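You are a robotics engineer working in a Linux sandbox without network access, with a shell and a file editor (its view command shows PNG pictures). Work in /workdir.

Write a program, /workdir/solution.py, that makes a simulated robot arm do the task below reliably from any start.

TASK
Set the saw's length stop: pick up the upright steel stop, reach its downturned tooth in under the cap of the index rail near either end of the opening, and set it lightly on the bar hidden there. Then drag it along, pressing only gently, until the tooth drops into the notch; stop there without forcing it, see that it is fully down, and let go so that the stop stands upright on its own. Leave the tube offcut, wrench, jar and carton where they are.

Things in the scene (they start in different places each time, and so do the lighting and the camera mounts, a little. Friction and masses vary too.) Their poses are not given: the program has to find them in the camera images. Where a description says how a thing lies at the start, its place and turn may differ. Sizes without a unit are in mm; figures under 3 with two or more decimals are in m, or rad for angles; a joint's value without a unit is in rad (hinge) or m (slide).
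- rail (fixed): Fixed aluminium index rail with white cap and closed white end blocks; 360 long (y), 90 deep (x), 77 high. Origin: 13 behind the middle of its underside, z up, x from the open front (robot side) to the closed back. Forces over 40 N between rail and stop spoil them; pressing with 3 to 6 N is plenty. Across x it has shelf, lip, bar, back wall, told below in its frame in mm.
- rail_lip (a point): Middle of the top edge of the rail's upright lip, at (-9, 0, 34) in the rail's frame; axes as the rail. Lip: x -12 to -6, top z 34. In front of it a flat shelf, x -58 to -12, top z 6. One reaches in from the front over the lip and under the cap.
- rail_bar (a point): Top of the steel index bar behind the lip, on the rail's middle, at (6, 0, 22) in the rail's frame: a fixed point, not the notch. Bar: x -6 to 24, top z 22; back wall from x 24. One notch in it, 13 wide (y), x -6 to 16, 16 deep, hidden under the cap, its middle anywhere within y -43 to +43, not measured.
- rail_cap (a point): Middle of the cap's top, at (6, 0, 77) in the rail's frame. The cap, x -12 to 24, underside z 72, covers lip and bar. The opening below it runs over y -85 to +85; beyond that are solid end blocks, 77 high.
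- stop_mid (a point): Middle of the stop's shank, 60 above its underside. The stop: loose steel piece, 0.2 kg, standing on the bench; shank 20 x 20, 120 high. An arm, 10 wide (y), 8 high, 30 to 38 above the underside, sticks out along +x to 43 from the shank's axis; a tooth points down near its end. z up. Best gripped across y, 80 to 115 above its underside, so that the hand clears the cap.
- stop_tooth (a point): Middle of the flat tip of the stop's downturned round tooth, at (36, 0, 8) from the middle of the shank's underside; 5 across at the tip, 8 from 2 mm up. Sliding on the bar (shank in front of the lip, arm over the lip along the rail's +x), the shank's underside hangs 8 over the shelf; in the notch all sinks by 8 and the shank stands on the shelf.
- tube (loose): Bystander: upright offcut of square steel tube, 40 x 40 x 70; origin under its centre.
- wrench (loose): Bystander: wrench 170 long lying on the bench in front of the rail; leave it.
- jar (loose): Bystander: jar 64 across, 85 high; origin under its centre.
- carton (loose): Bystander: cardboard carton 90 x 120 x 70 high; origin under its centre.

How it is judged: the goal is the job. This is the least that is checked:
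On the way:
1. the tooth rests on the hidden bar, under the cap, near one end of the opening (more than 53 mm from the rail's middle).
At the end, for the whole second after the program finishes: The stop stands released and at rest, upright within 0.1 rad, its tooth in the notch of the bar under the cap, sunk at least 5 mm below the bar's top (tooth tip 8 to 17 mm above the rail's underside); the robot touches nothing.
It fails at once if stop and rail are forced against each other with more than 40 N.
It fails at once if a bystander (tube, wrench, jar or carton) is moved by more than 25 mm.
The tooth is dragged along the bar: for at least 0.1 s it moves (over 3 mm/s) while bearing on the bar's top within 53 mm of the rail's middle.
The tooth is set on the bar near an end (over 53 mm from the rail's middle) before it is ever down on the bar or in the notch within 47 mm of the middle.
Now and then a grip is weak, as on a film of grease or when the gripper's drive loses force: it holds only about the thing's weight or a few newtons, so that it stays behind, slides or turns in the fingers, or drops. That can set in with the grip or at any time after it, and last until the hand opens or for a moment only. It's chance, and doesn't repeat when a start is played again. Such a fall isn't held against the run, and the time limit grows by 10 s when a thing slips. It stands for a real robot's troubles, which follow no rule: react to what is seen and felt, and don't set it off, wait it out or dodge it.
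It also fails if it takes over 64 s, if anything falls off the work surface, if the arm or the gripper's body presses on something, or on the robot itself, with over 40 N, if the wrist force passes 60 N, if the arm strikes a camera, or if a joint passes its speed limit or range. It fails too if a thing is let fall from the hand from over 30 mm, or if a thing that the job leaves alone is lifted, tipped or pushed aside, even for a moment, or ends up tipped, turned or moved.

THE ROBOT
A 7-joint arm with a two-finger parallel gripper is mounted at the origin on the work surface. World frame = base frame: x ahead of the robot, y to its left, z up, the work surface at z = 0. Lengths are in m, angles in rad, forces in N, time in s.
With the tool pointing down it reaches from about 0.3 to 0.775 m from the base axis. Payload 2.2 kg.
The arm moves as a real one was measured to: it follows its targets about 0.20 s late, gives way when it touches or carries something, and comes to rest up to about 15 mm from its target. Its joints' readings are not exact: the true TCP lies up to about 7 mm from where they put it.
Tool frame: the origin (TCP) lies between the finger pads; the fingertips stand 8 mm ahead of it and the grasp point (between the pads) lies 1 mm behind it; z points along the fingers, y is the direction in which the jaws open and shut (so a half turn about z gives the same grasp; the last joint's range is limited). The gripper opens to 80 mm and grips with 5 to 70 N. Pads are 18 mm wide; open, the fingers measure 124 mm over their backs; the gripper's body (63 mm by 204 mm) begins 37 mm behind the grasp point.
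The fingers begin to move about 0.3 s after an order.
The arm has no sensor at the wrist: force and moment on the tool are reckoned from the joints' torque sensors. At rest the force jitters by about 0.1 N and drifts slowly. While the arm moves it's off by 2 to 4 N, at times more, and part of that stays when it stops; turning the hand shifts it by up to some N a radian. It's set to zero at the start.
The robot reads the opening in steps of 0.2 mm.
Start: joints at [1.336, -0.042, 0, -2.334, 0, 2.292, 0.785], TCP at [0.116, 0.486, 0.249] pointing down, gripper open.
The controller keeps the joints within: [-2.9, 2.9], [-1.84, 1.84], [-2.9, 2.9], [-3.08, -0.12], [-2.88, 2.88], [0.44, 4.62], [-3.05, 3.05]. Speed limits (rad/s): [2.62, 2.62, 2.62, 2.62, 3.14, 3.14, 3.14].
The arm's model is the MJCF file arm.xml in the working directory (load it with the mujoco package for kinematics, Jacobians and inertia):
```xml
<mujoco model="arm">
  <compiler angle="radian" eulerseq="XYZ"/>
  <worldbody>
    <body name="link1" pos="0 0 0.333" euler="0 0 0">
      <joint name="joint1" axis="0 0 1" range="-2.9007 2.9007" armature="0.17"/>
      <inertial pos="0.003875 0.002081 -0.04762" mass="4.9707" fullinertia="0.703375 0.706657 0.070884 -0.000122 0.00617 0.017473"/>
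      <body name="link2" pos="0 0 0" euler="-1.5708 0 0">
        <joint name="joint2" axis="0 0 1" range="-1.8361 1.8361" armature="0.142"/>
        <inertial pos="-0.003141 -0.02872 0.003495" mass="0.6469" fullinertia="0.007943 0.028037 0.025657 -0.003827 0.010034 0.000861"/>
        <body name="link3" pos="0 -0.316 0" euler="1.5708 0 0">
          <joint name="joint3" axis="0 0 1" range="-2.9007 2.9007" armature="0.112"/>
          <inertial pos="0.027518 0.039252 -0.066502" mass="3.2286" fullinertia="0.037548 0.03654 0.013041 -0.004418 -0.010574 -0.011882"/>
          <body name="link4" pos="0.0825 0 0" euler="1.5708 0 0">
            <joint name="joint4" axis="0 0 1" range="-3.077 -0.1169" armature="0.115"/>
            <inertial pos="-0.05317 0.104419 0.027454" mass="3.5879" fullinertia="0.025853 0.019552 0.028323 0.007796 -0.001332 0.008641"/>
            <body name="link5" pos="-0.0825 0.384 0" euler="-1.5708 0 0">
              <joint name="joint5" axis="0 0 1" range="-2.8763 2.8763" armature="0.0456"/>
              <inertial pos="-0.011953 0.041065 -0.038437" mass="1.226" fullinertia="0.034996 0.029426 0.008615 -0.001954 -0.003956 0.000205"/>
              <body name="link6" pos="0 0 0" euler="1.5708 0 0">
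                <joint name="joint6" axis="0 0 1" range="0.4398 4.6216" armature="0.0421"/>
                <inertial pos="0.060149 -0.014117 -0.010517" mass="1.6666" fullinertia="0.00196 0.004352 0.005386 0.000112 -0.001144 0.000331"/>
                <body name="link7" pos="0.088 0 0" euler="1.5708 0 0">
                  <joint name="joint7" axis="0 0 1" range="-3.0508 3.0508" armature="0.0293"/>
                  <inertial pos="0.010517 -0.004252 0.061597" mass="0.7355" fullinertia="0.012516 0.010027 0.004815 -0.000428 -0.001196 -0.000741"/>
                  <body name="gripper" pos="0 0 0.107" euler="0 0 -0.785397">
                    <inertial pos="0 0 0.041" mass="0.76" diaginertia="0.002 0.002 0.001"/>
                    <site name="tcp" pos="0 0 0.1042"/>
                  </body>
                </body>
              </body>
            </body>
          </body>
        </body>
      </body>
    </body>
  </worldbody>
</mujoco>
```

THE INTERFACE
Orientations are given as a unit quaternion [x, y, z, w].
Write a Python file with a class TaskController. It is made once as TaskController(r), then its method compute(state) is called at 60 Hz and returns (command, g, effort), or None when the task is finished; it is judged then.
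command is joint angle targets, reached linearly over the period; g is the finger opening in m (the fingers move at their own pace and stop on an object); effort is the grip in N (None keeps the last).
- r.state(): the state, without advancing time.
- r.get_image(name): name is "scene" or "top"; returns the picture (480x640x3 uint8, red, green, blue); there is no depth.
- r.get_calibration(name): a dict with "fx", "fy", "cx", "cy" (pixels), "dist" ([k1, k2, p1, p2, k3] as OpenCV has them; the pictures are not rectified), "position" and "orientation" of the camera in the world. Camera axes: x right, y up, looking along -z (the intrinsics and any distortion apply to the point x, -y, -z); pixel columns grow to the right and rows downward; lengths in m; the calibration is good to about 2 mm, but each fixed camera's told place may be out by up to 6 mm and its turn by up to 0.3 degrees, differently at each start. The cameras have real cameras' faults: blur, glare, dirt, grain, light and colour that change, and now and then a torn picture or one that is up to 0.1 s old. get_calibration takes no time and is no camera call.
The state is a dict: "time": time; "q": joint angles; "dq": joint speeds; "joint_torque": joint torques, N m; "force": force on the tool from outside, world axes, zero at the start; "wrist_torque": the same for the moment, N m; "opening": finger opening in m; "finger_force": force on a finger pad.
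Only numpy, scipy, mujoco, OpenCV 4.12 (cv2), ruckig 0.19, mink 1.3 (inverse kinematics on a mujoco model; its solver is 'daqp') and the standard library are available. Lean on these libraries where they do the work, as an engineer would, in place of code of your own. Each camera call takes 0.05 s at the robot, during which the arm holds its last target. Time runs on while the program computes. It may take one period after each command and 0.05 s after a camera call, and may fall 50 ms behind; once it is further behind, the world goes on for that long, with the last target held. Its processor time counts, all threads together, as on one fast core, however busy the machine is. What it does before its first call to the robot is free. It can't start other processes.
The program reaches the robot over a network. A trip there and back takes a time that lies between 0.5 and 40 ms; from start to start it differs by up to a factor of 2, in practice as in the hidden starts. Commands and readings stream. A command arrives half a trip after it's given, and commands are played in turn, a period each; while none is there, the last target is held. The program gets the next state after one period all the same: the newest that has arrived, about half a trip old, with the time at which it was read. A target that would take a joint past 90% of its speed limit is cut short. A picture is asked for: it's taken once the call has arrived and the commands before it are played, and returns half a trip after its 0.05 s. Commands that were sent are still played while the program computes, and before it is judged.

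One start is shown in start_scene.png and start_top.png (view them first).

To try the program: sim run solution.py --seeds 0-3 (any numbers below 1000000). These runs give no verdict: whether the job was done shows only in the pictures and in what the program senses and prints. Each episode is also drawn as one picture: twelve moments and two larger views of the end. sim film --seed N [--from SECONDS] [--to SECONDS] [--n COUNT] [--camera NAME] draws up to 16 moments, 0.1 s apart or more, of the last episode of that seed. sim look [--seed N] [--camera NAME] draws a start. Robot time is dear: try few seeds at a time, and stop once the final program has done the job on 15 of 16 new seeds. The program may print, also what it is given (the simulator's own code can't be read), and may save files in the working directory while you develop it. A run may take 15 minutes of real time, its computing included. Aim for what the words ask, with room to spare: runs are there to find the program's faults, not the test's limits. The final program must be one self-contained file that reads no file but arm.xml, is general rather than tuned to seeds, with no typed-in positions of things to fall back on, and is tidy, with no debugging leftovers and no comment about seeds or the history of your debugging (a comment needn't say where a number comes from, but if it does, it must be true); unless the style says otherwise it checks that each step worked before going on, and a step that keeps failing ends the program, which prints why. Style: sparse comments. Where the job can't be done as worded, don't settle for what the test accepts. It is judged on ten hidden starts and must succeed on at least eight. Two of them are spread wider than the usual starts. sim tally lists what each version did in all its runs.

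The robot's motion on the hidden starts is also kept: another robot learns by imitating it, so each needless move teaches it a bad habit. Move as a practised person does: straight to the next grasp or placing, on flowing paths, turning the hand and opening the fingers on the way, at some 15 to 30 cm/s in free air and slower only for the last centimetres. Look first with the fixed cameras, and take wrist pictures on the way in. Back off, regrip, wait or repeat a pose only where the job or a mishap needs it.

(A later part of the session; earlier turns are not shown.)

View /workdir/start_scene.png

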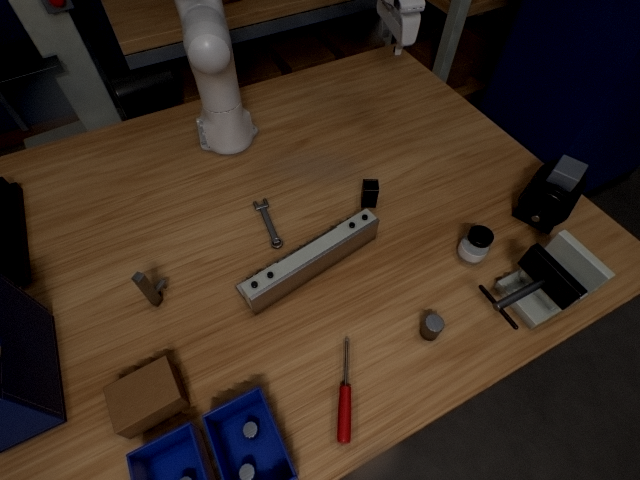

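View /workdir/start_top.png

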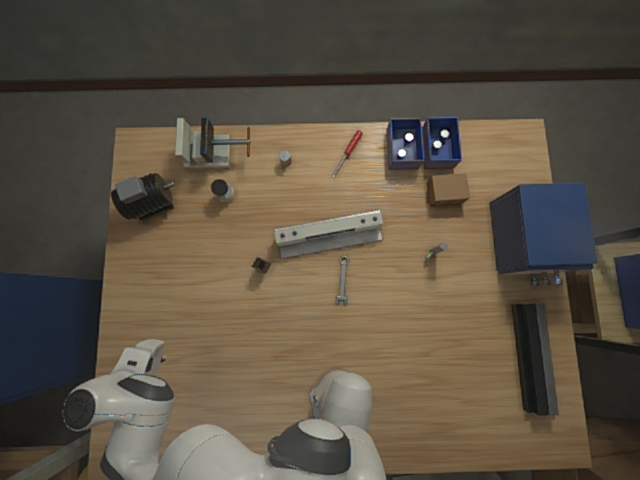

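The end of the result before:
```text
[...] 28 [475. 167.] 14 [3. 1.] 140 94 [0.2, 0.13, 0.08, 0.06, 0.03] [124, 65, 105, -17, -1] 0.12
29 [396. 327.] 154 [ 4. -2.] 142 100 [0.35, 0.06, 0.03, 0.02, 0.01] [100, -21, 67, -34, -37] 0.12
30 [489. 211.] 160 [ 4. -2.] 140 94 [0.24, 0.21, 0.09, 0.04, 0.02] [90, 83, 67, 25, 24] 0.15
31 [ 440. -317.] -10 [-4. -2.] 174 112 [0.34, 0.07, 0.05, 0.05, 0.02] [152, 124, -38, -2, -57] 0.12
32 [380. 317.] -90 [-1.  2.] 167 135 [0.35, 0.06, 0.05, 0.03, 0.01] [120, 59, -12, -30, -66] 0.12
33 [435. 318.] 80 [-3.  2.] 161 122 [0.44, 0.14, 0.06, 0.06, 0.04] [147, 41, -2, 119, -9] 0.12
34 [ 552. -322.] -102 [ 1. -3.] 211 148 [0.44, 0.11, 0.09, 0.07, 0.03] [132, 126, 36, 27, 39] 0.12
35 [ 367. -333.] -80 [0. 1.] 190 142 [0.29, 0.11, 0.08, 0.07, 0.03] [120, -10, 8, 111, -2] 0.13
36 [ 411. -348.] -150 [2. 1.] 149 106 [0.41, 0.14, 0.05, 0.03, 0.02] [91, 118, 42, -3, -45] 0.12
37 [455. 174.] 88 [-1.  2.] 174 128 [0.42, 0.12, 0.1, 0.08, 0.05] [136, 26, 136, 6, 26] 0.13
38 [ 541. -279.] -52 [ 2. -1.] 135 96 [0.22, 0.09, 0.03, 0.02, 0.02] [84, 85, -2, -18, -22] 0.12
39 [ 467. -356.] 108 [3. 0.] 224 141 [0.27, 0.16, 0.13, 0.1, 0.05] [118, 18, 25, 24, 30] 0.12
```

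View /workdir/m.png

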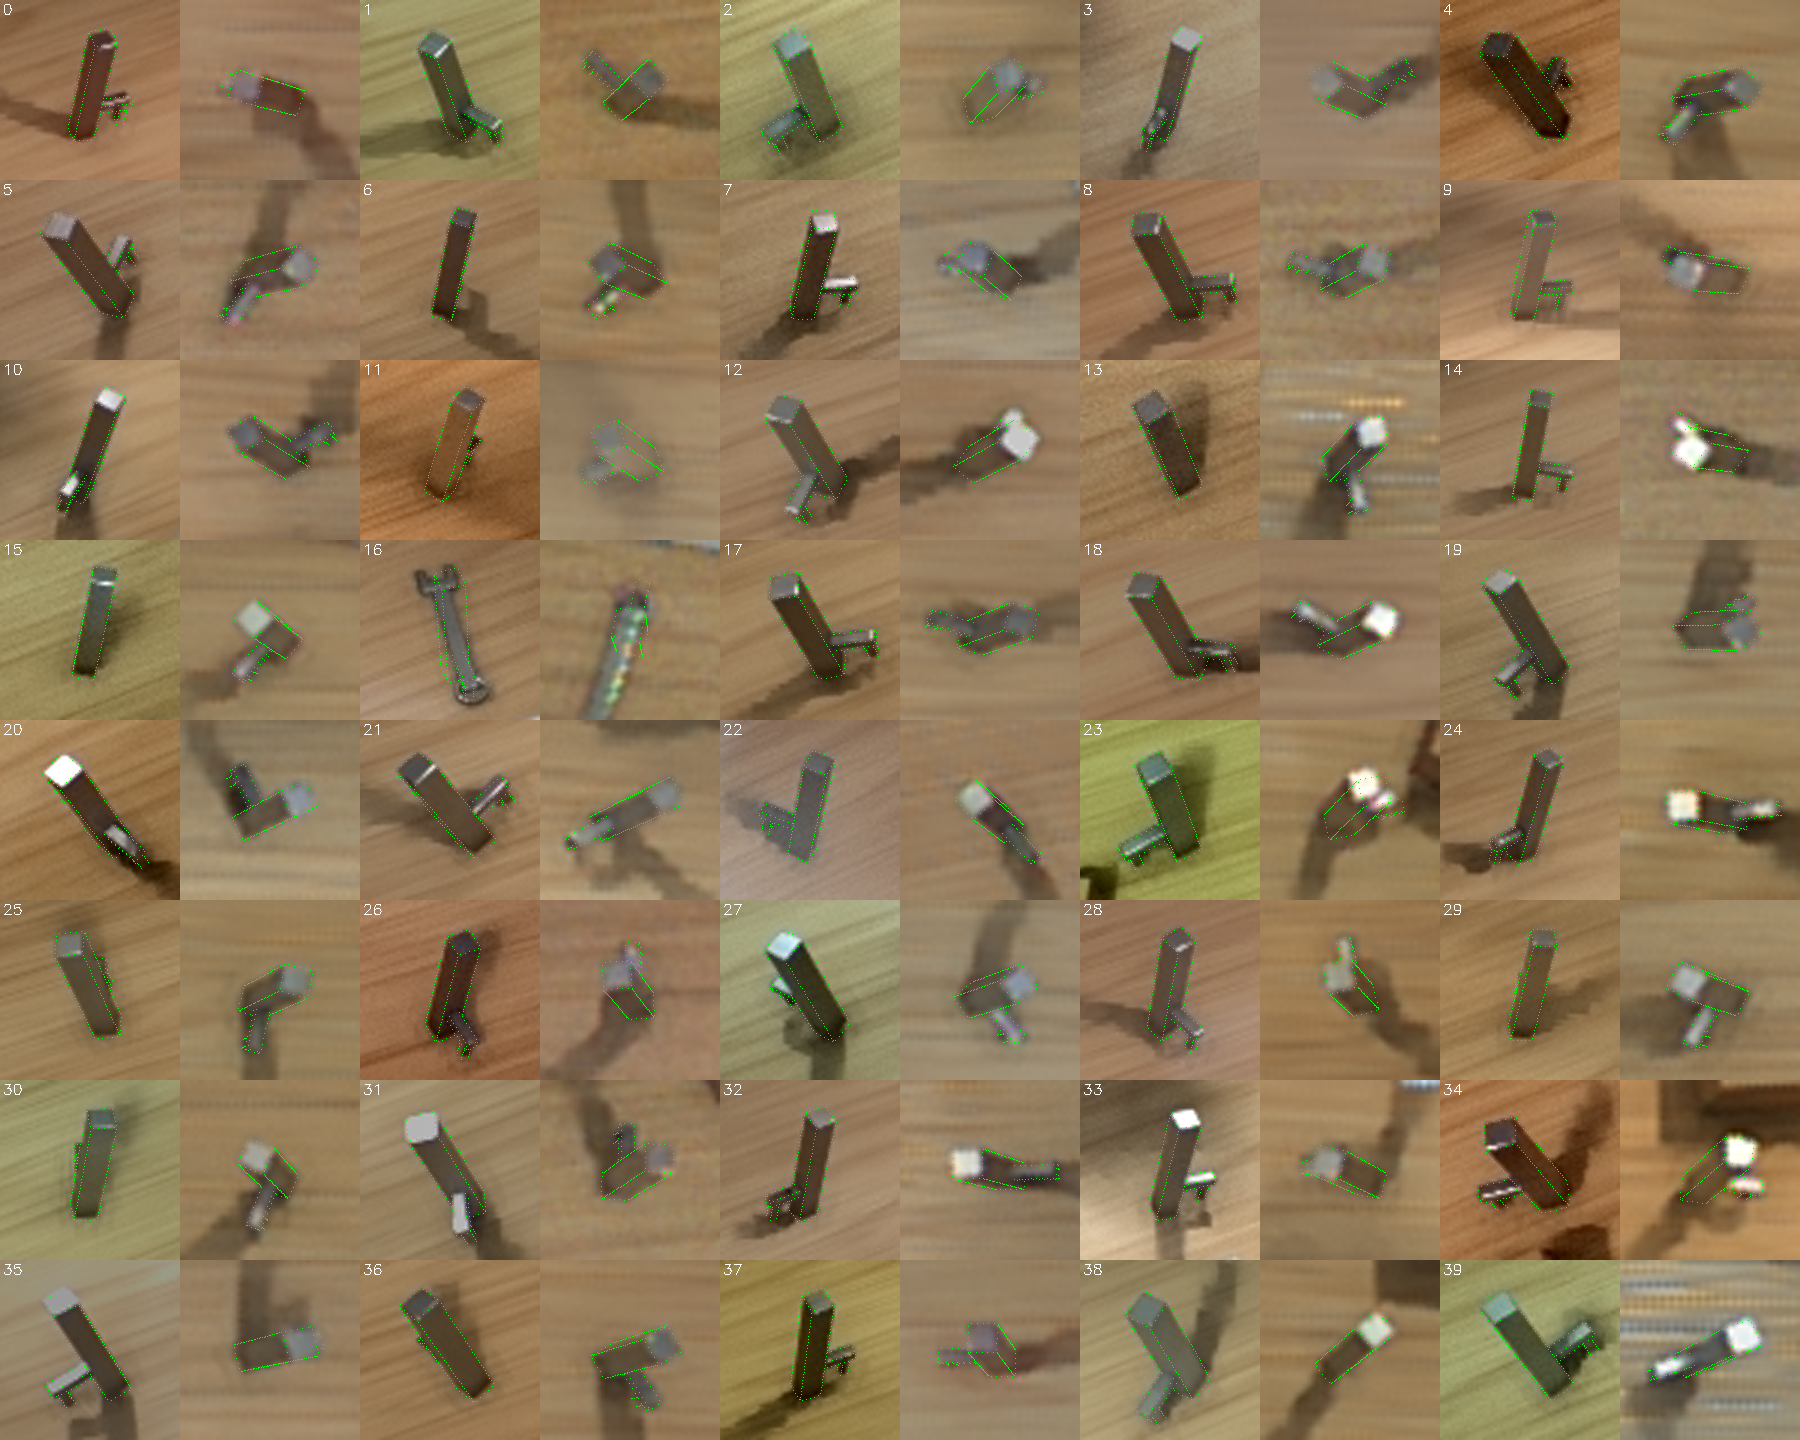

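```bash
cd /workdir; mkdir -p logs; cat > ident.py <<'E'
import numpy as np, mujoco, mink, pickle, time
from scipy.spatial.transform import Rotation as Rot
DT=1/60
class TaskController:
    def __init__(s,r):
        s.m=mujoco.MjModel.from_xml_path('arm.xml'); s.c=mink.Configuration(s.m)
        s.st=r.state(); s.c.update(s.st['q'])
        s.t=mink.FrameTask('tcp','site',1,1); s.po=mink.PostureTask(s.m,[0,0,.05,0,0,0,0]); s.po.set_target(s.st['q'])
        s.p=s.c.data.site_xpos[0].copy(); s.yaw=1.336; s.g=.08; s.log=[]; s.gen=s.run(); s.ph=0
    def ik(s):
        R=Rot.from_euler('xz',[np.pi,s.yaw]).as_matrix()
        s.t.set_target(mink.SE3.from_rotation_and_translation(mink.SO3.from_matrix(R),s.p))
        for i in range(2): s.c.integrate_inplace(mink.solve_ik(s.c,[s.t,s.po],DT,'daqp',1e-6),DT)
        return s.c.q.copy()
    def go(s,p,yaw,T,w=.8,lin=False):
        s.ph+=1
        p0,y0=s.p.copy(),s.yaw;n=int(T*60)
        for i in range(1,n+1):
            u=i/n
            if not lin:u=u**3*(10-15*u+6*u*u)
            s.p=p0+u*(np.array(p)-p0);s.yaw=y0+u*(yaw-y0);yield
        for i in range(int(w*60)): yield
    def run(s):
        yield from s.go([.35,.1,.25],-1,2.2)
        s.g=0
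        yield from s.go([.4,-.05,.17],1,1.8)
        yield from s.go([.42,0,.22],0,1.2)
        yield from s.go([.6,0,.2],0,1.2)
        yield from s.go([.64,0,.2],0,1.5,lin=True)
        yield from s.go([.64,0,.17],0,1.5,lin=True)
        yield from s.go([.64,.08,.17],0,3,lin=True)
        yield from s.go([.64,0,.2],0,1)
        yield from s.go([.25,.3,.15],0.8,2,.1)
        yield from s.go([.25,.3,.03],0.8,1.2)
        yield from s.go([.25,.3,-.012],0.8,2,lin=True)
        yield from s.go([.25,.3,.03],0.8,2,lin=True)
    def compute(s,st):
        s.st=st
        try: next(s.gen)
        except StopIteration:
            pickle.dump(s.log,open('/workdir/logs/id_%d.pkl'%time.time_ns(),'wb'));return None
        q=s.ik(); s.log.append(dict(st,cmd=q,p=s.p.copy(),ph=s.ph)); return q,s.g,20
E
sim run ident.py --seeds 0-1
cat > plot.py <<'E'
import cv2,numpy as np
COL=[(0,0,220),(0,150,0),(220,0,0),(0,150,200),(200,0,200),(150,150,0),(0,0,0)]
def plot(t,panels,f='m.png',W=1700,H=230,marks=()):
    out=[]
    for name,Y,*lim in panels:
        Y=np.array(Y,float).reshape(len(t),-1);im=np.full((H,W,3),255,np.uint8)
        lo,hi=lim[0] if lim else (np.nanmin(Y),np.nanmax(Y)+1e-9)
        fy=lambda y:(H-8-(y-lo)/(hi-lo)*(H-16));fx=lambda x:50+(x-t[0])/(t[-1]-t[0])*(W-55)
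        st=10**np.floor(np.log10((hi-lo)/3));st*=[1,2,5][int(np.searchsorted([8,16],(hi-lo)/st))]
        for y in np.arange(np.ceil(lo/st)*st,hi,st): cv2.line(im,(50,int(fy(y))),(W,int(fy(y))),(225,)*3);cv2.putText(im,'%.4g'%round(y,6),(0,int(fy(y))+4),0,.4,(0,0,0))
        for x in np.arange(np.ceil(t[0]),t[-1]): cv2.line(im,(int(fx(x)),0),(int(fx(x)),H),(225,)*3);cv2.putText(im,'%d'%x,(int(fx(x)),H-2),0,.4,(0,0,0))
        for x,l in marks: cv2.line(im,(int(fx(x)),0),(int(fx(x)),H),(120,)*3);cv2.putText(im,l,(int(fx(x)),26),0,.4,(0,0,0))
        for j in range(Y.shape[1]): cv2.polylines(im,[np.stack([fx(t),fy(np.nan_to_num(Y[:,j])).clip(-9,H+9)],1).astype(np.int32)],False,COL[j%7],1,cv2.LINE_AA)
        cv2.putText(im,name,(60,12),0,.5,(0,0,0));cv2.line(im,(0,H-1),(W,H-1),(0,0,0));out.append(im)
    cv2.imwrite(f,np.vstack(out))
E
cat > a1.py <<'E'
import pickle,glob,mujoco,numpy as np
from plot import *
m=mujoco.MjModel.from_xml_path('arm.xml');d=mujoco.MjData(m)
def fk(q): d.qpos[:]=q;mujoco.mj_kinematics(m,d);return d.site_xpos[0].copy()
L=pickle.load(open(sorted(glob.glob('logs/id_*'))[0],'rb'));g=lambda k:np.array([l[k] for l in L])
t=g('time');P=np.array([fk(q) for q in g('q')])
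plot(t,[('p',np.hstack([P,g('p')])),('err mm',(P-g('p'))*1e3,(-20,20)),('qerr',(g('cmd')-g('q')),(-.05,.05)),('F',g('force')),('M',g('wrist_torque')),('open',g('opening'))],H=270)
print(np.diff(t)[:40])
E
python3 a1.py
```

View /workdir/m.png

```text
seed 0: ran (30.81 s)
  peaks (forces smoothed over 0.04 s; joint_speed as a share of its limit): {'wrist_N': 22.02, 'joint_speed': 0.66}
seed 1: ran (30.81 s)
  peaks (forces smoothed over 0.04 s; joint_speed as a share of its limit): {'wrist_N': 22.02, 'joint_speed': 0.66}
seed 0 drawn, picture: /workdir/pics/film_42_0.png
seed 1 drawn, picture: /workdir/pics/film_42_1.png
2 run
[0.0167 0.0166 0.0167 0.0167 0.0166 0.0167 0.0167 0.0166 0.0167 0.0167
 0.0166 0.0167 0.0167 0.0166 0.0167 0.0167 0.0166 0.0167 0.0167 0.0166
 0.0167 0.0167 0.0166 0.0167 0.0167 0.0166 0.0167 0.0167 0.0166 0.0167
 0.0167 0.0166 0.0167 0.0167 0.0166 0.0167 0.0167 0.0166 0.0167 0.0167]
```

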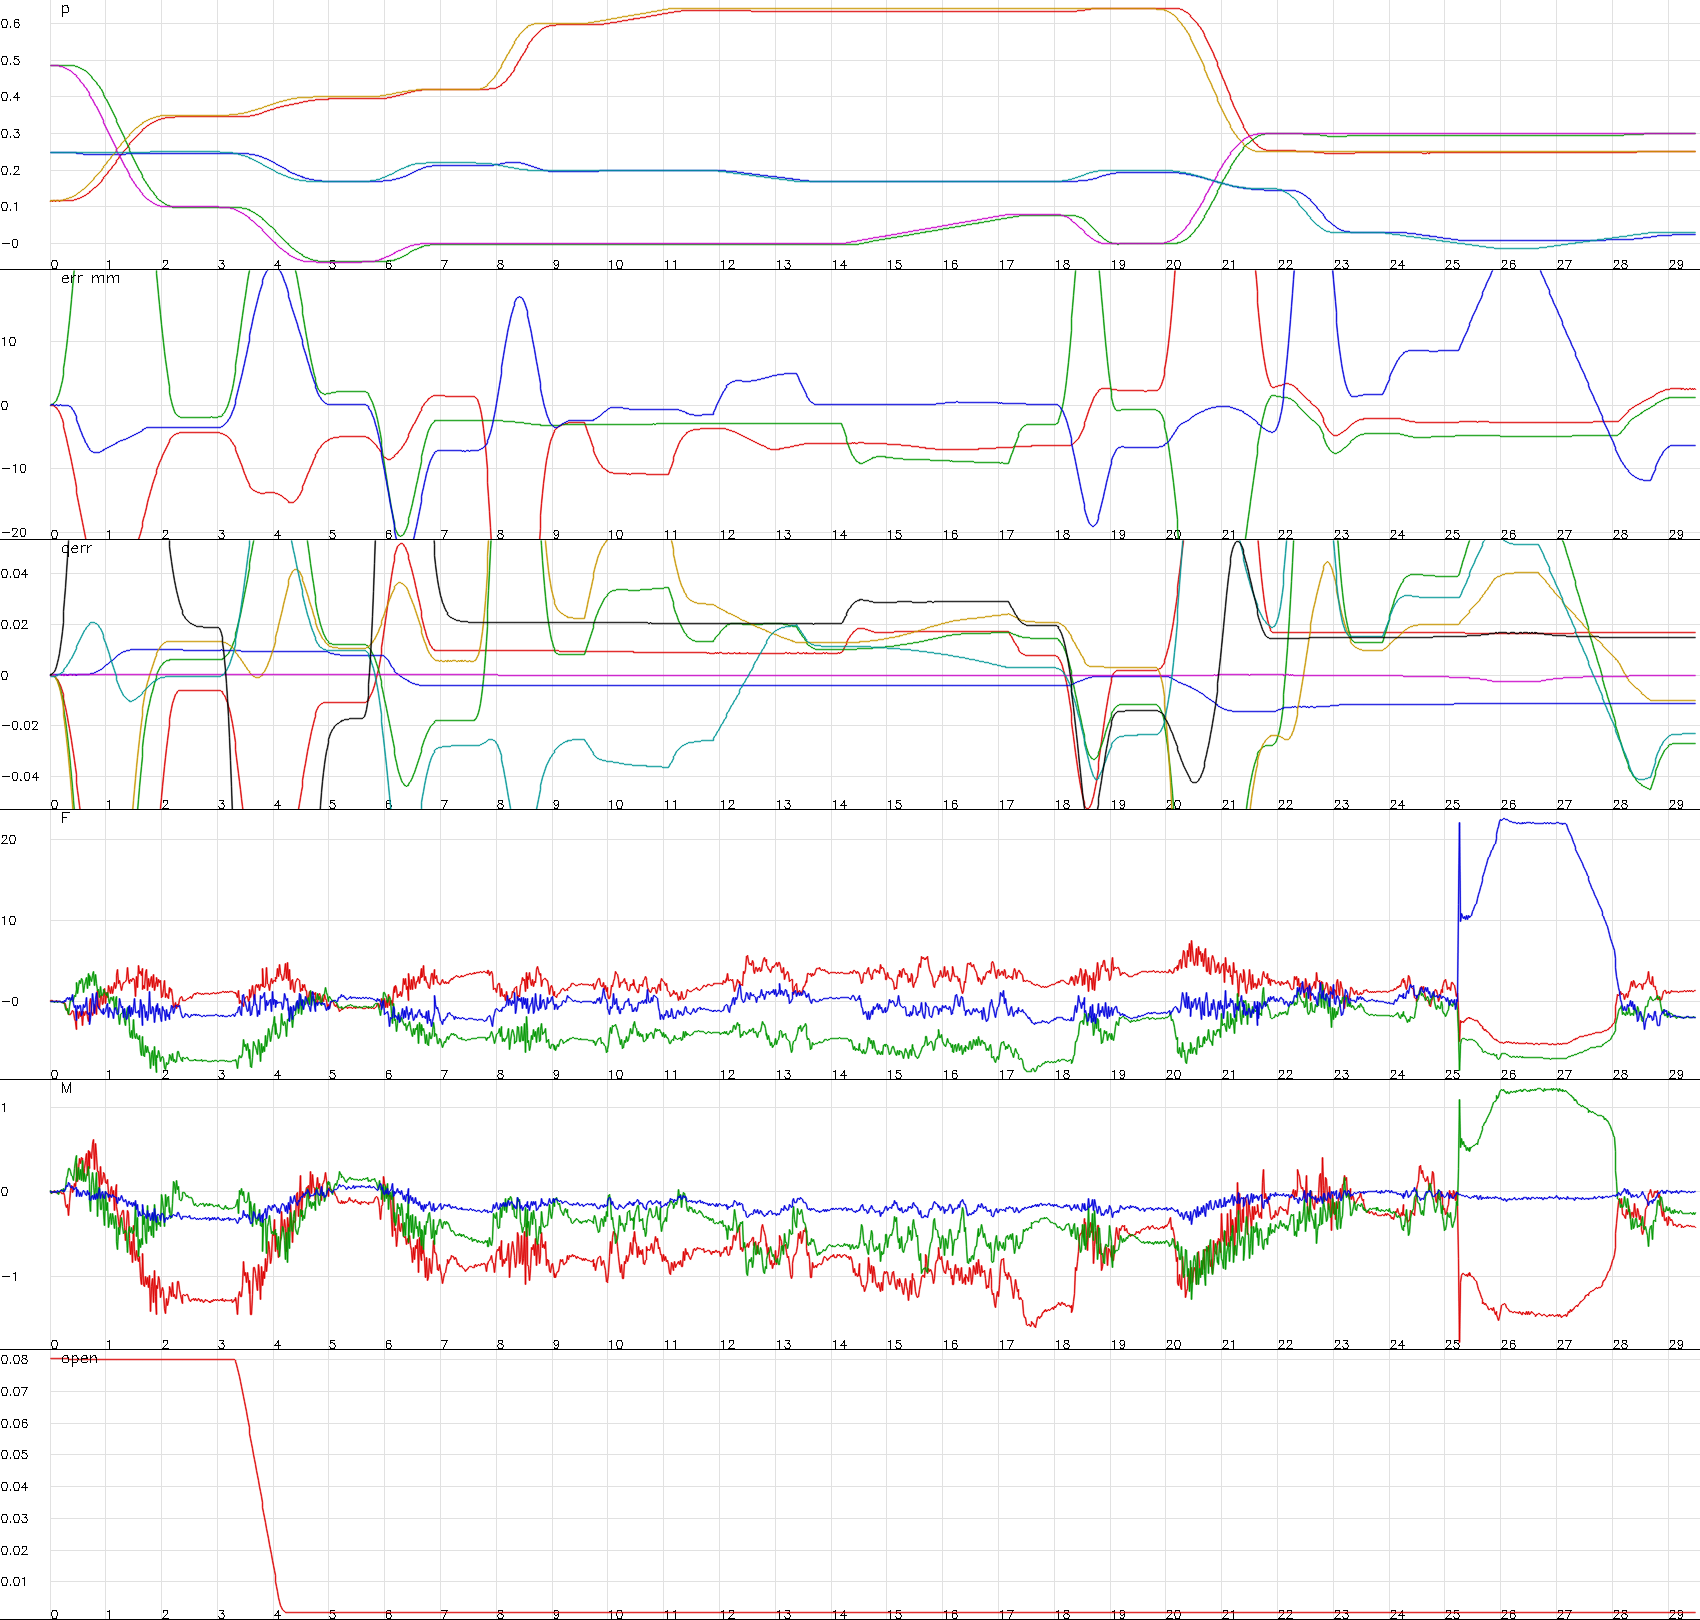

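```bash
cd /workdir; cat > a2.py <<'E'
import pickle,glob,mujoco,numpy as np
from plot import *
from scipy.ndimage import gaussian_filter1d as gf
np.set_printoptions(precision=3,suppress=True,linewidth=170)
m=mujoco.MjModel.from_xml_path('arm.xml');d=mujoco.MjData(m)
for f in sorted(glob.glob('logs/id_*')):
  L=pickle.load(open(f,'rb'));g=lambda k:np.array([l[k] for l in L])
  t=g('time');q=g('q');c=g('cmd');dq=gf(np.gradient(q,1/60,axis=0),1,axis=0);ddq=gf(np.gradient(dq,1/60,axis=0),1,axis=0)
  J=[];T=[];G=[]
  for i in range(len(t)):
    d.qpos[:]=q[i];d.qvel[:]=0;d.qacc[:]=0;mujoco.mj_inverse(m,d);G.append(d.qfrc_inverse.copy())
    d.qvel[:]=dq[i];d.qacc[:]=ddq[i];mujoco.mj_inverse(m,d);T.append(d.qfrc_inverse-G[-1])
    j=np.zeros((6,7));mujoco.mj_jacSite(m,d,j[:3],j[3:],0);J.append(j)
  J=np.array(J);T=np.array(T);G=np.array(G)
  ext=np.einsum('nij,ni->nj',J,np.hstack([g('force'),g('wrist_torque')]))*((t>25.15)&(t<28))[:,None]
  for dl in range(1,7):
    e=np.roll(c,dl,0)-q; N=len(t)
    dg=lambda v:v[:,:,None]*np.eye(7)
    cart=lambda v:np.stack([np.einsum('nij,nik,nk->nj',J[:,s],J[:,s],v) for s in(slice(0,3),slice(3,6))],-1)
    A=np.concatenate([dg(e),cart(e),-dg(dq),-cart(dq),-dg(np.sign(dq)),dg(np.ones_like(q))],-1)
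    ok=(abs(dq)>.02)&(t>.3)[:,None]|(((t>25.4)&(t<25.9))[:,None]&False)
    x=np.linalg.lstsq(A[ok],(T-ext)[ok],rcond=None)[0]
    print(dl,np.std(A[ok]@x-(T-ext)[ok]).round(3),x[:9],x[9:18],x[18:25])
  e=np.roll(c,2,0)-q
  pd=e*[40,30,50,25,35,25,10]+cart(e)@[750,15]-dq*[4,6,5,5,3,2,1]-cart(dq)@[37,2]
plot(t[9:],[('j%d pd-inertia, meas-G, dq'%j,np.stack([pd[:,j]-T[:,j],g('joint_torque')[:,j]-G[:,j]-T[:,j],np.tanh(dq[:,j]*20)],1)[9:],(-4,4)) for j in range(7)])
E
python3 a2.py
```

View /workdir/m.png

```text
1 0.192 [ 22.37   21.985 -18.371   1.063  -0.     21.763  -0.298 176.857   1.875] [ 4.588  5.675  3.136  0.894 -0.     4.353 -0.055 30.176  0.406] [ 0.36   0.654 -0.021  0.237  0.     0.402  0.027]
2 0.184 [ 27.966  24.351 -12.828   2.377  -0.     26.295  -0.922 200.982   2.678] [ 5.126  6.08   3.353  1.29  -0.     4.788 -0.155 31.457  0.518] [ 0.418  0.705 -0.014  0.289 -0.     0.513  0.028]
3 0.177 [ 35.56   27.351  -6.727   4.363  -0.     31.802  -1.819 228.541   3.68 ] [ 5.802  6.578  3.557  1.827  0.     5.229 -0.281 32.366  0.635] [ 0.493  0.77  -0.005  0.356  0.     0.648  0.028]
4 0.175 [ 45.821  31.36   -0.164   7.271  -0.     38.331  -3.075 259.056   4.866] [ 6.631  7.221  3.708  2.537 -0.     5.633 -0.432 32.587  0.741] [ 0.586  0.853  0.008  0.439 -0.     0.807  0.025]
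5 0.181 [ 59.169  37.003   6.798  11.317   0.     45.787  -4.745 291.178   6.189] [ 7.56   8.086  3.74   3.434 -0.     5.932 -0.596 31.685  0.817] [ 0.701  0.965  0.022  0.541 -0.     0.986  0.017]
6 0.202 [ 74.7    45.122  14.345  16.493  -0.     53.857  -6.752 322.65    7.568] [ 8.374  9.249  3.571  4.469 -0.     6.038 -0.744 29.198  0.847] [ 0.829  1.119  0.04   0.659 -0.     1.178  0.005]
1 0.192 [ 22.575  22.147 -19.622   1.084  -0.     20.485  -0.25  176.345   1.82 ] [ 4.618  5.746  2.769  0.88   0.     3.999 -0.043 30.163  0.392] [ 0.359  0.641 -0.018  0.243  0.     0.396  0.026]
2 0.185 [ 28.282  24.582 -14.155   2.41   -0.     24.69   -0.863 200.036   2.61 ] [ 5.174  6.165  2.969  1.279  0.     4.391 -0.141 31.375  0.502] [ 0.417  0.694 -0.012  0.294 -0.     0.499  0.028]
3 0.18 [ 36.021  27.677  -8.153   4.405   0.     29.792  -1.746 227.003   3.596] [ 5.872  6.681  3.154  1.817  0.     4.786 -0.265 32.2    0.617] [ 0.492  0.759 -0.003  0.36  -0.     0.625  0.028]
4 0.178 [ 46.466  31.821  -1.713   7.311   0.     35.836  -2.986 256.76    4.765] [ 6.723  7.347  3.287  2.526  0.     5.143 -0.414 32.328  0.721] [ 0.586  0.844  0.008  0.442 -0.     0.772  0.025]
5 0.185 [ 60.029  37.646   5.104  11.337  -0.     42.742  -4.639 287.997   6.069] [ 7.675  8.24   3.304  3.418  0.     5.401 -0.577 31.337  0.795] [ 0.701  0.959  0.021  0.542 -0.     0.939  0.017]
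6 0.207 [ 75.792  45.997  12.506  16.469   0.     50.231  -6.63  318.586   7.431] [ 8.507  9.434  3.129  4.445  0.     5.479 -0.724 28.786  0.824] [0.829 1.116 0.037 0.658 0.    1.118 0.005]
```

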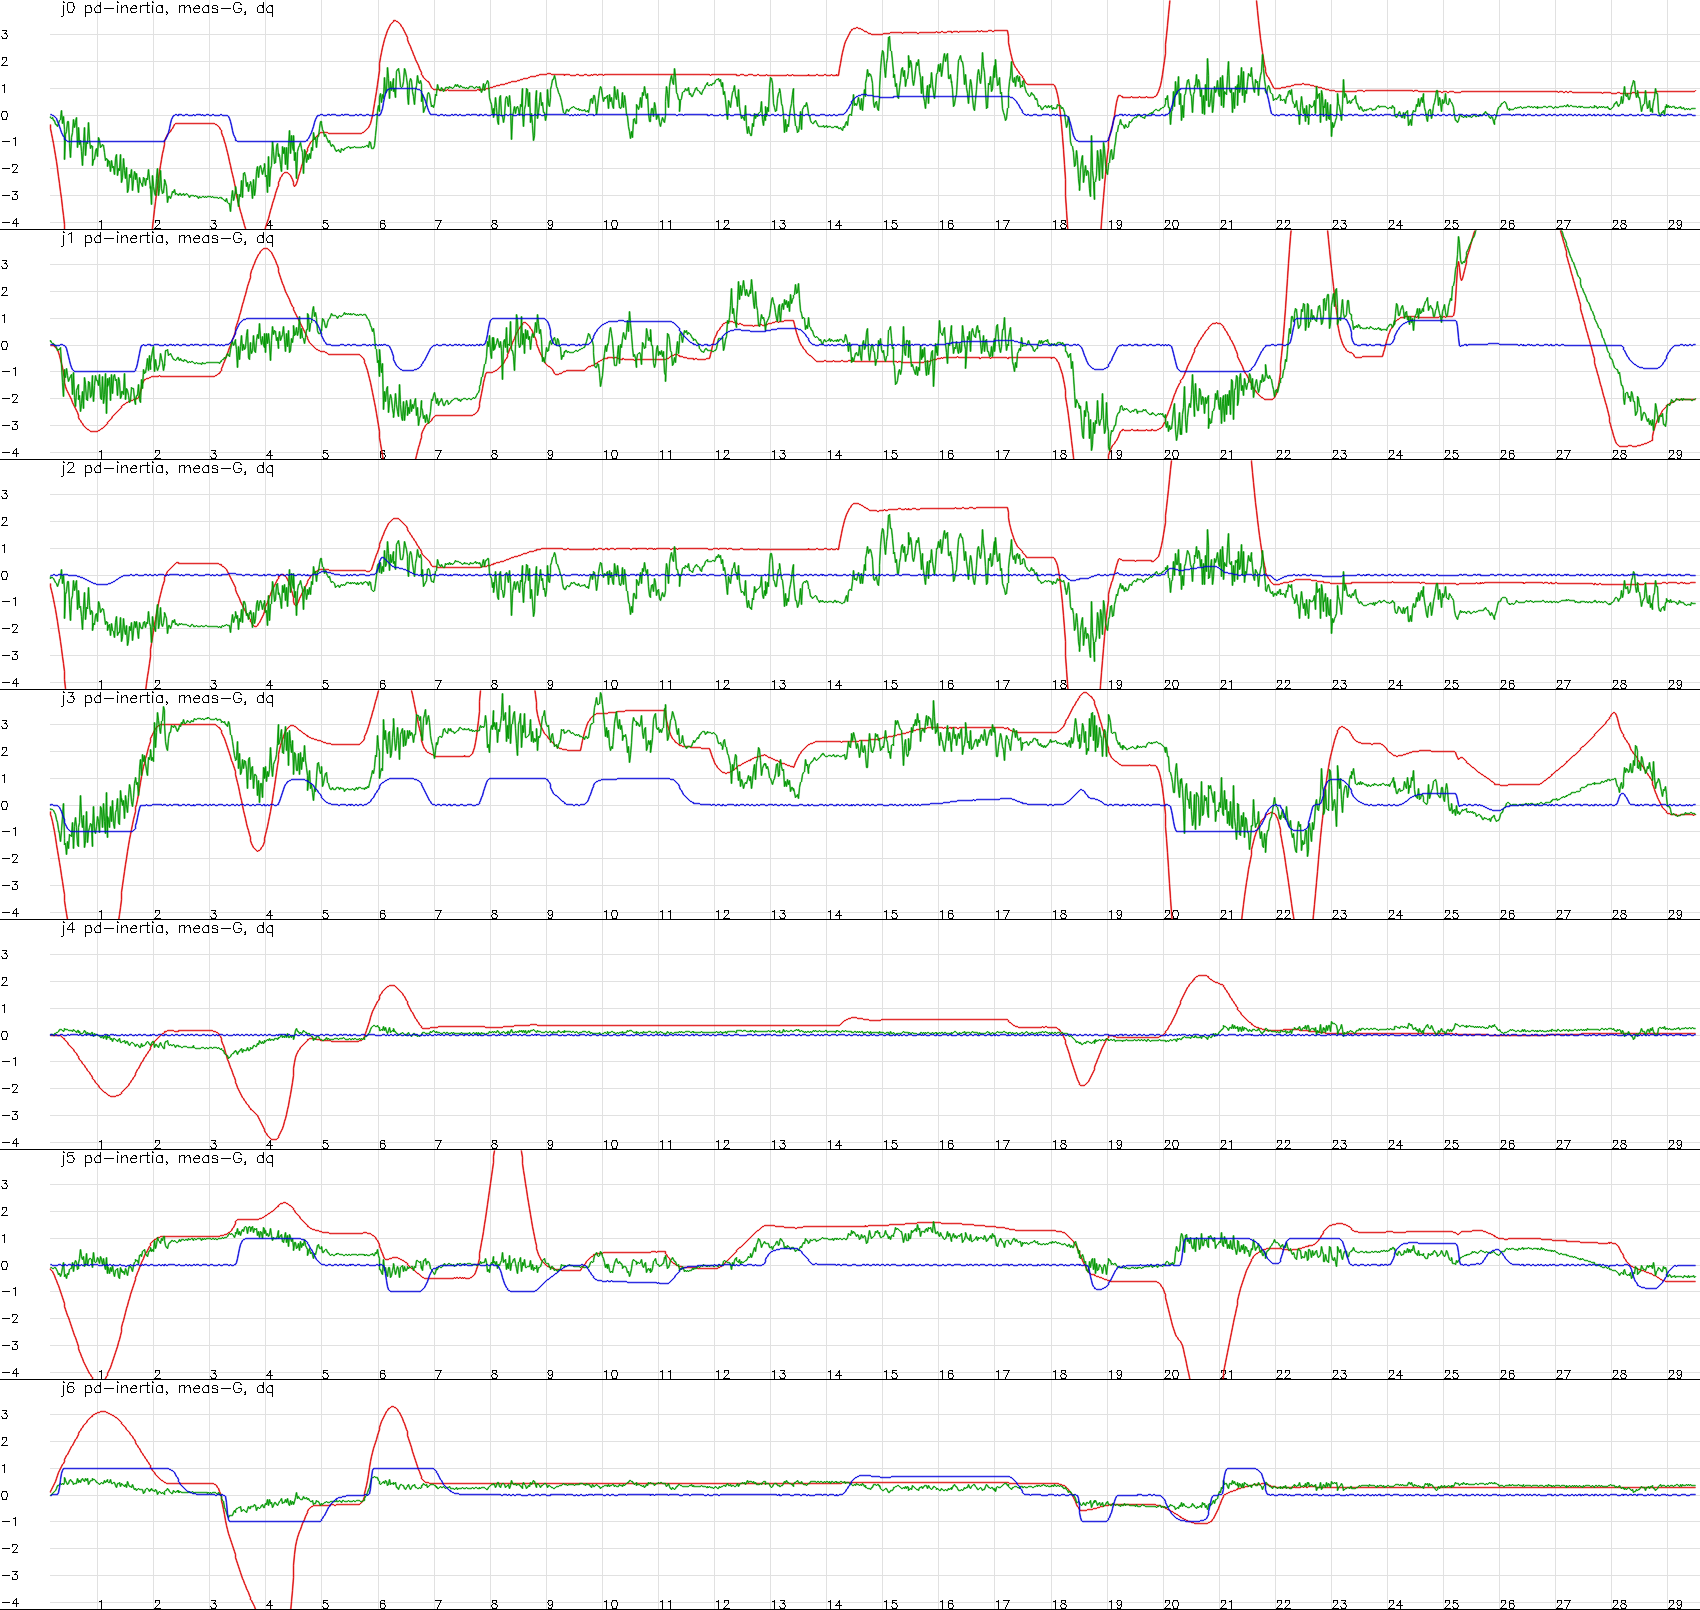

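```bash
cd /workdir; cat >> a2.py <<'E'
print('---')
W=np.einsum('nij,ni->nj',J,np.hstack([g('force'),g('wrist_torque')]))
Y=g('joint_torque')-G
free=~((t>25.1)&(t<28.1))
Yc=Y+W*free[:,None]
for dl in range(1,8):
    e=np.roll(c,dl,0)-q
    A=np.concatenate([dg(e),cart(e),-dg(dq),-cart(dq),dg(np.ones_like(q))],-1)
    ok=np.ones_like(q,bool)&(t>.3)[:,None]
    x=np.linalg.lstsq(A[ok],Yc[ok],rcond=None)[0]
    print(dl,np.std(A[ok]@x-Yc[ok]).round(3),x[:9],x[9:18],x[18:25])
    if dl==4: pr=A@x
plot(t[9:],[('j%d meas, fit, dq'%j,np.stack([Yc[:,j]-T[:,j],pr[:,j]-T[:,j],np.tanh(dq[:,j]*20)],1)[9:],(-4,4)) for j in range(7)])
E
python3 a2.py | sed -n '/---/,$p'
```

View /workdir/m.png

```text
---
1 0.326 [ 18.76   45.499  46.25    2.359  -9.229  26.967   6.211 163.483   0.03 ] [ 3.484 11.338  2.816  0.755 -0.632  4.256  1.114 27.338  0.087] [ 0.208  0.186 -0.021  0.083  0.151 -0.283  0.167]
2 0.299 [ 22.403  47.122  45.886   3.63   -8.762  27.66    6.931 182.779   0.654] [ 3.818 11.299  0.523  1.193 -1.413  3.997  1.201 28.086  0.2  ] [ 0.171  0.201 -0.034  0.034  0.147 -0.296  0.156]
3 0.274 [ 26.074  48.289  45.37    5.12   -7.613  28.139   7.532 204.137   1.495] [ 4.031 11.087 -2.12   1.66  -2.297  3.647  1.242 28.504  0.333] [ 0.133  0.22  -0.048 -0.021  0.142 -0.312  0.144]
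4 0.253 [ 29.476  48.984  44.765   6.759  -5.837  28.398   7.86  226.588   2.508] [ 4.077 10.712 -5.18   2.124 -3.242  3.215  1.213 28.348  0.469] [ 0.098  0.242 -0.062 -0.079  0.136 -0.329  0.135]
5 0.241 [ 32.28   49.279  44.178   8.414  -3.679  28.464   7.778 248.274   3.579] [ 3.929 10.199 -8.695  2.537 -4.164  2.719  1.1   27.337  0.581] [ 0.069  0.264 -0.075 -0.136  0.131 -0.346  0.129]
6 0.238 [ 34.193  49.308  43.724   9.885  -1.52   28.39    7.253 266.791   4.55 ] [  3.585   9.584 -12.613   2.84   -4.834   2.184   0.915  25.261   0.646] [ 0.048  0.283 -0.086 -0.184  0.126 -0.361  0.128]
7 0.246 [ 35.071  49.2    43.466  10.957   0.266  28.243   6.415 280.131   5.279] [  3.076   8.893 -16.748   2.986  -5.059   1.637   0.696  22.11    0.65 ] [ 0.038  0.296 -0.094 -0.217  0.122 -0.372  0.133]
```

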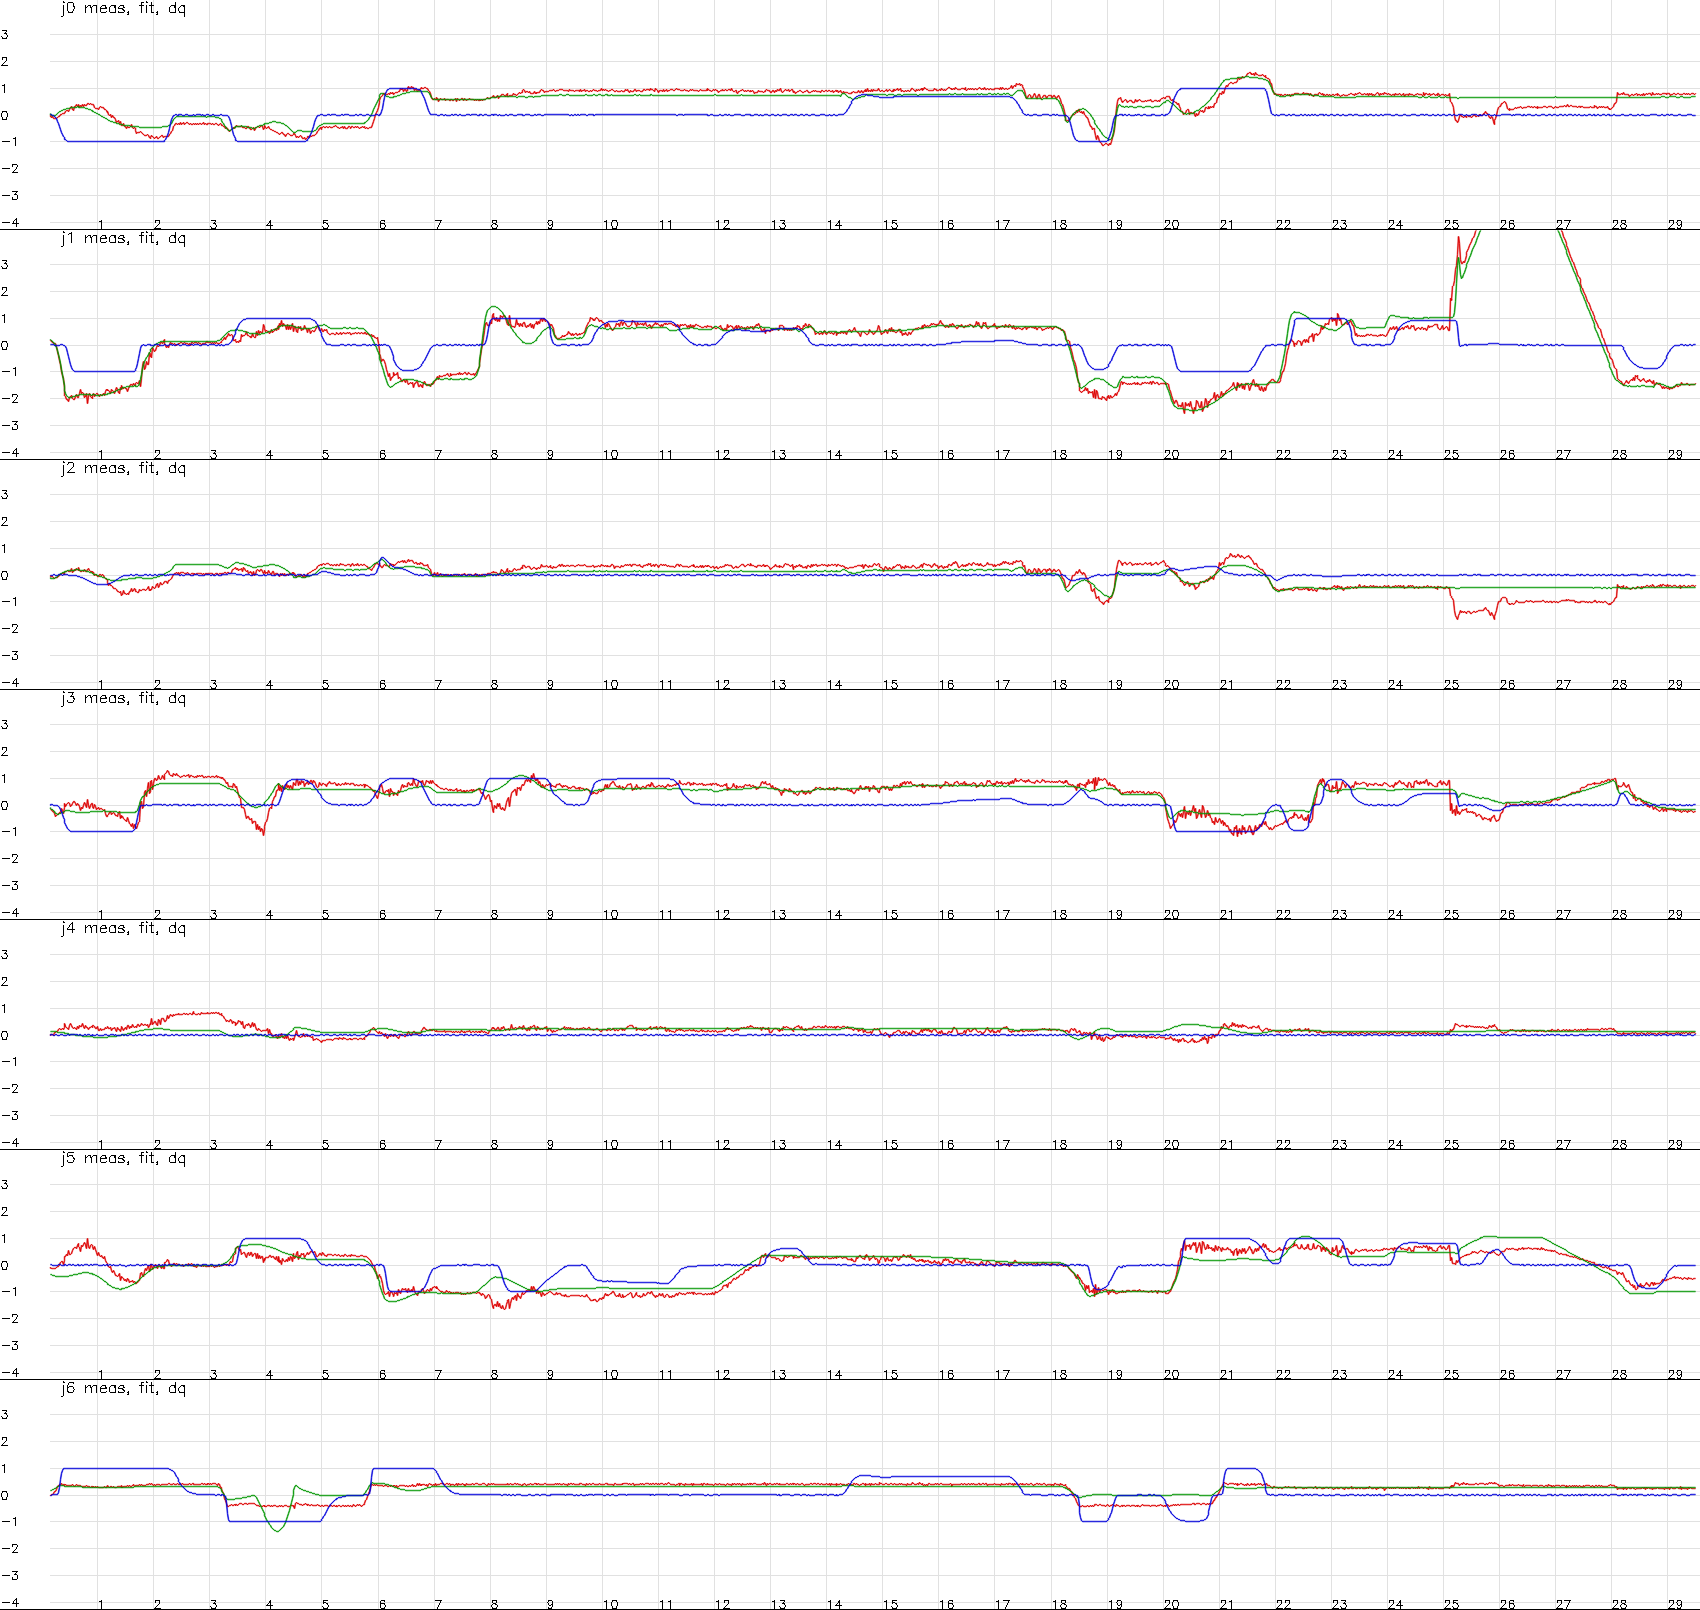

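```bash
cd /workdir; cat > a3.py <<'E'
import pickle,glob,mujoco,numpy as np
from plot import *
from scipy.ndimage import gaussian_filter1d as gf
from scipy.spatial.transform import Rotation as Rot
from scipy.signal import lfilter
np.set_printoptions(precision=2,suppress=True,linewidth=190)
m=mujoco.MjModel.from_xml_path('arm.xml');d=mujoco.MjData(m)
L=pickle.load(open(sorted(glob.glob('logs/id_*'))[0],'rb'));g=lambda k:np.array([l[k] for l in L])
t=g('time');q=g('q');c=g('cmd');dq=gf(g('dq'),1,axis=0);ddq=gf(np.gradient(dq,1/60,axis=0),1,axis=0)
def kin(q):
  J=[];P=[];R=[]
  for x in q:
    d.qpos[:]=x;mujoco.mj_kinematics(m,d);mujoco.mj_comPos(m,d);j=np.zeros((6,7));mujoco.mj_jacSite(m,d,j[:3],j[3:],0);J.append(j);P.append(d.site_xpos[0].copy());R.append(d.site_xmat[0].reshape(3,3).copy())
  return np.array(J),np.array(P),np.array(R)
T=[];G=[]
for i in range(len(t)):
    d.qpos[:]=q[i];d.qvel[:]=0;d.qacc[:]=0;mujoco.mj_inverse(m,d);G.append(d.qfrc_inverse.copy())
    d.qvel[:]=dq[i];d.qacc[:]=ddq[i];mujoco.mj_inverse(m,d);T.append(d.qfrc_inverse-G[-1])
T=np.array(T);G=np.array(G);J,P,R=kin(q)
free=~((t>25.1)&(t<28.1))
Yc=g('joint_torque')-G+np.einsum('nij,ni->nj',J,np.hstack([g('force'),g('wrist_torque')]))*free[:,None]
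dg=lambda v:v[:,:,None]*np.eye(7)
for off in(0,.1042):
 Jf=J.copy();r=-off*R[:,:,2];Jf[:,:3]+=np.cross(J[:,3:],r[:,:,None],axis=1)
 cart=lambda v:np.stack([np.einsum('nij,nik,nk->nj',Jf[:,s],Jf[:,s],v) for s in(slice(0,3),slice(3,6))],-1)
 for dl in (1,2,3,4,5,6):
    e=np.roll(c,dl,0)-q
    A=np.concatenate([dg(e),cart(e),-dg(dq),-cart(dq),dg(np.ones_like(q))],-1)
    ok=np.ones_like(q,bool)&((t>.3)&((t<25)|(t>26.1)))[:,None]
    x=np.linalg.lstsq(A[ok],Yc[ok],rcond=None)[0]
    print(off,dl,np.std(A[ok]@x-Yc[ok]).round(3),x[:9],x[9:18],x[18:25])
for j in range(7):
  ok=(abs(dq[:,j])>.015)&free
  if ok.sum()>20: print(j,np.linalg.lstsq(np.stack([np.sign(dq[ok,j]),dq[ok,j],np.ones(ok.sum())],1),(Yc-T)[ok,j],rcond=None)[0])
E
python3 a3.py
```

```text
0 1 0.378 [ 29.13  45.79  40.32   5.19 -72.73  22.87   5.2  147.56   0.96] [ 5.36 11.6   0.88  1.13  7.58  3.61  0.89 24.87  0.29] [ 0.26 -0.26  0.08  0.53 -0.23  0.17  0.16]
0 2 0.349 [ 33.89  47.91  40.24   6.56 -72.39  23.46   6.06 168.98   1.4 ] [ 5.76 11.7  -0.37  1.57  6.71  3.37  1.02 26.22  0.35] [ 0.22 -0.24  0.06  0.47 -0.23  0.15  0.15]
0 3 0.322 [ 38.7   49.51  40.06   8.18 -71.7   23.84   6.85 193.19   2.01] [ 5.99 11.6  -2.06  2.05  5.49  3.05  1.11 27.3   0.43] [ 0.17 -0.22  0.04  0.41 -0.24  0.13  0.14]
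0 4 0.299 [ 43.17  50.53  39.81   9.98 -70.64  23.98   7.4  219.14   2.76] [ 6.01 11.3  -4.31  2.54  3.96  2.63  1.14 27.81  0.5 ] [ 0.12 -0.19  0.03  0.35 -0.24  0.12  0.13]
0 5 0.281 [ 46.9   51.    39.59  11.85 -69.36  23.93   7.55 244.71   3.56] [ 5.78 10.81 -7.19  2.98  2.3   2.16  1.08 27.41  0.56] [ 0.08 -0.16  0.01  0.28 -0.25  0.1   0.12]
0 6 0.274 [ 49.5   51.06  39.47  13.56 -68.15  23.72   7.26 267.1    4.26] [  5.29  10.19 -10.66   3.32   0.76   1.65   0.93  25.83   0.58] [ 0.05 -0.14 -0.    0.23 -0.25  0.08  0.12]
0.1042 1 0.376 [ 25.84  41.76  42.12   8.03 -70.42  23.04   4.95 166.49   1.23] [ 4.83 10.99  7.9   1.88  7.37  3.7   0.82 27.64  0.37] [ 0.26 -0.27  0.07  0.53 -0.22  0.21  0.16]
0.1042 2 0.346 [ 30.11  43.11  42.11   9.83 -69.11  23.89   5.66 193.91   1.85] [ 5.19 11.03  7.44  2.4   6.4   3.55  0.92 29.62  0.46] [ 0.21 -0.25  0.05  0.48 -0.22  0.2   0.15]
0.1042 3 0.315 [ 34.5   43.77  42.01  11.96 -67.18  24.57   6.21 225.97   2.71] [ 5.42 10.87  6.62  2.98  5.    3.31  0.98 31.41  0.57] [ 0.15 -0.22  0.02  0.41 -0.22  0.19  0.14]
0.1042 4 0.287 [ 38.71  43.69  41.84  14.37 -64.62  25.06   6.46 261.58   3.81] [ 5.48 10.52  5.22  3.57  3.19  2.99  0.96 32.61  0.7 ] [ 0.1  -0.19 -0.    0.34 -0.23  0.17  0.13]
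0.1042 5 0.265 [ 42.42  43.01  41.69  16.88 -61.7   25.34   6.24 297.97   5.02] [ 5.32 10.02  3.02  4.12  1.18  2.59  0.86 32.7   0.8 ] [ 0.05 -0.15 -0.03  0.26 -0.23  0.16  0.12]
0.1042 6 0.252 [ 45.29  42.02  41.67  19.2  -58.88  25.45   5.58 330.81   6.15] [ 4.95  9.43 -0.1   4.53 -0.66  2.15  0.69 31.23  0.86] [ 0.01 -0.12 -0.05  0.19 -0.23  0.14  0.12]
0 [ 0.69 -0.16  0.24]
1 [ 1.07  0.24 -0.94]
2 [-0.46 24.92 -0.03]
3 [ 0.71 -0.13  0.45]
5 [0.6  0.26 0.18]
6 [ 0.39 -0.02 -0.01]
```

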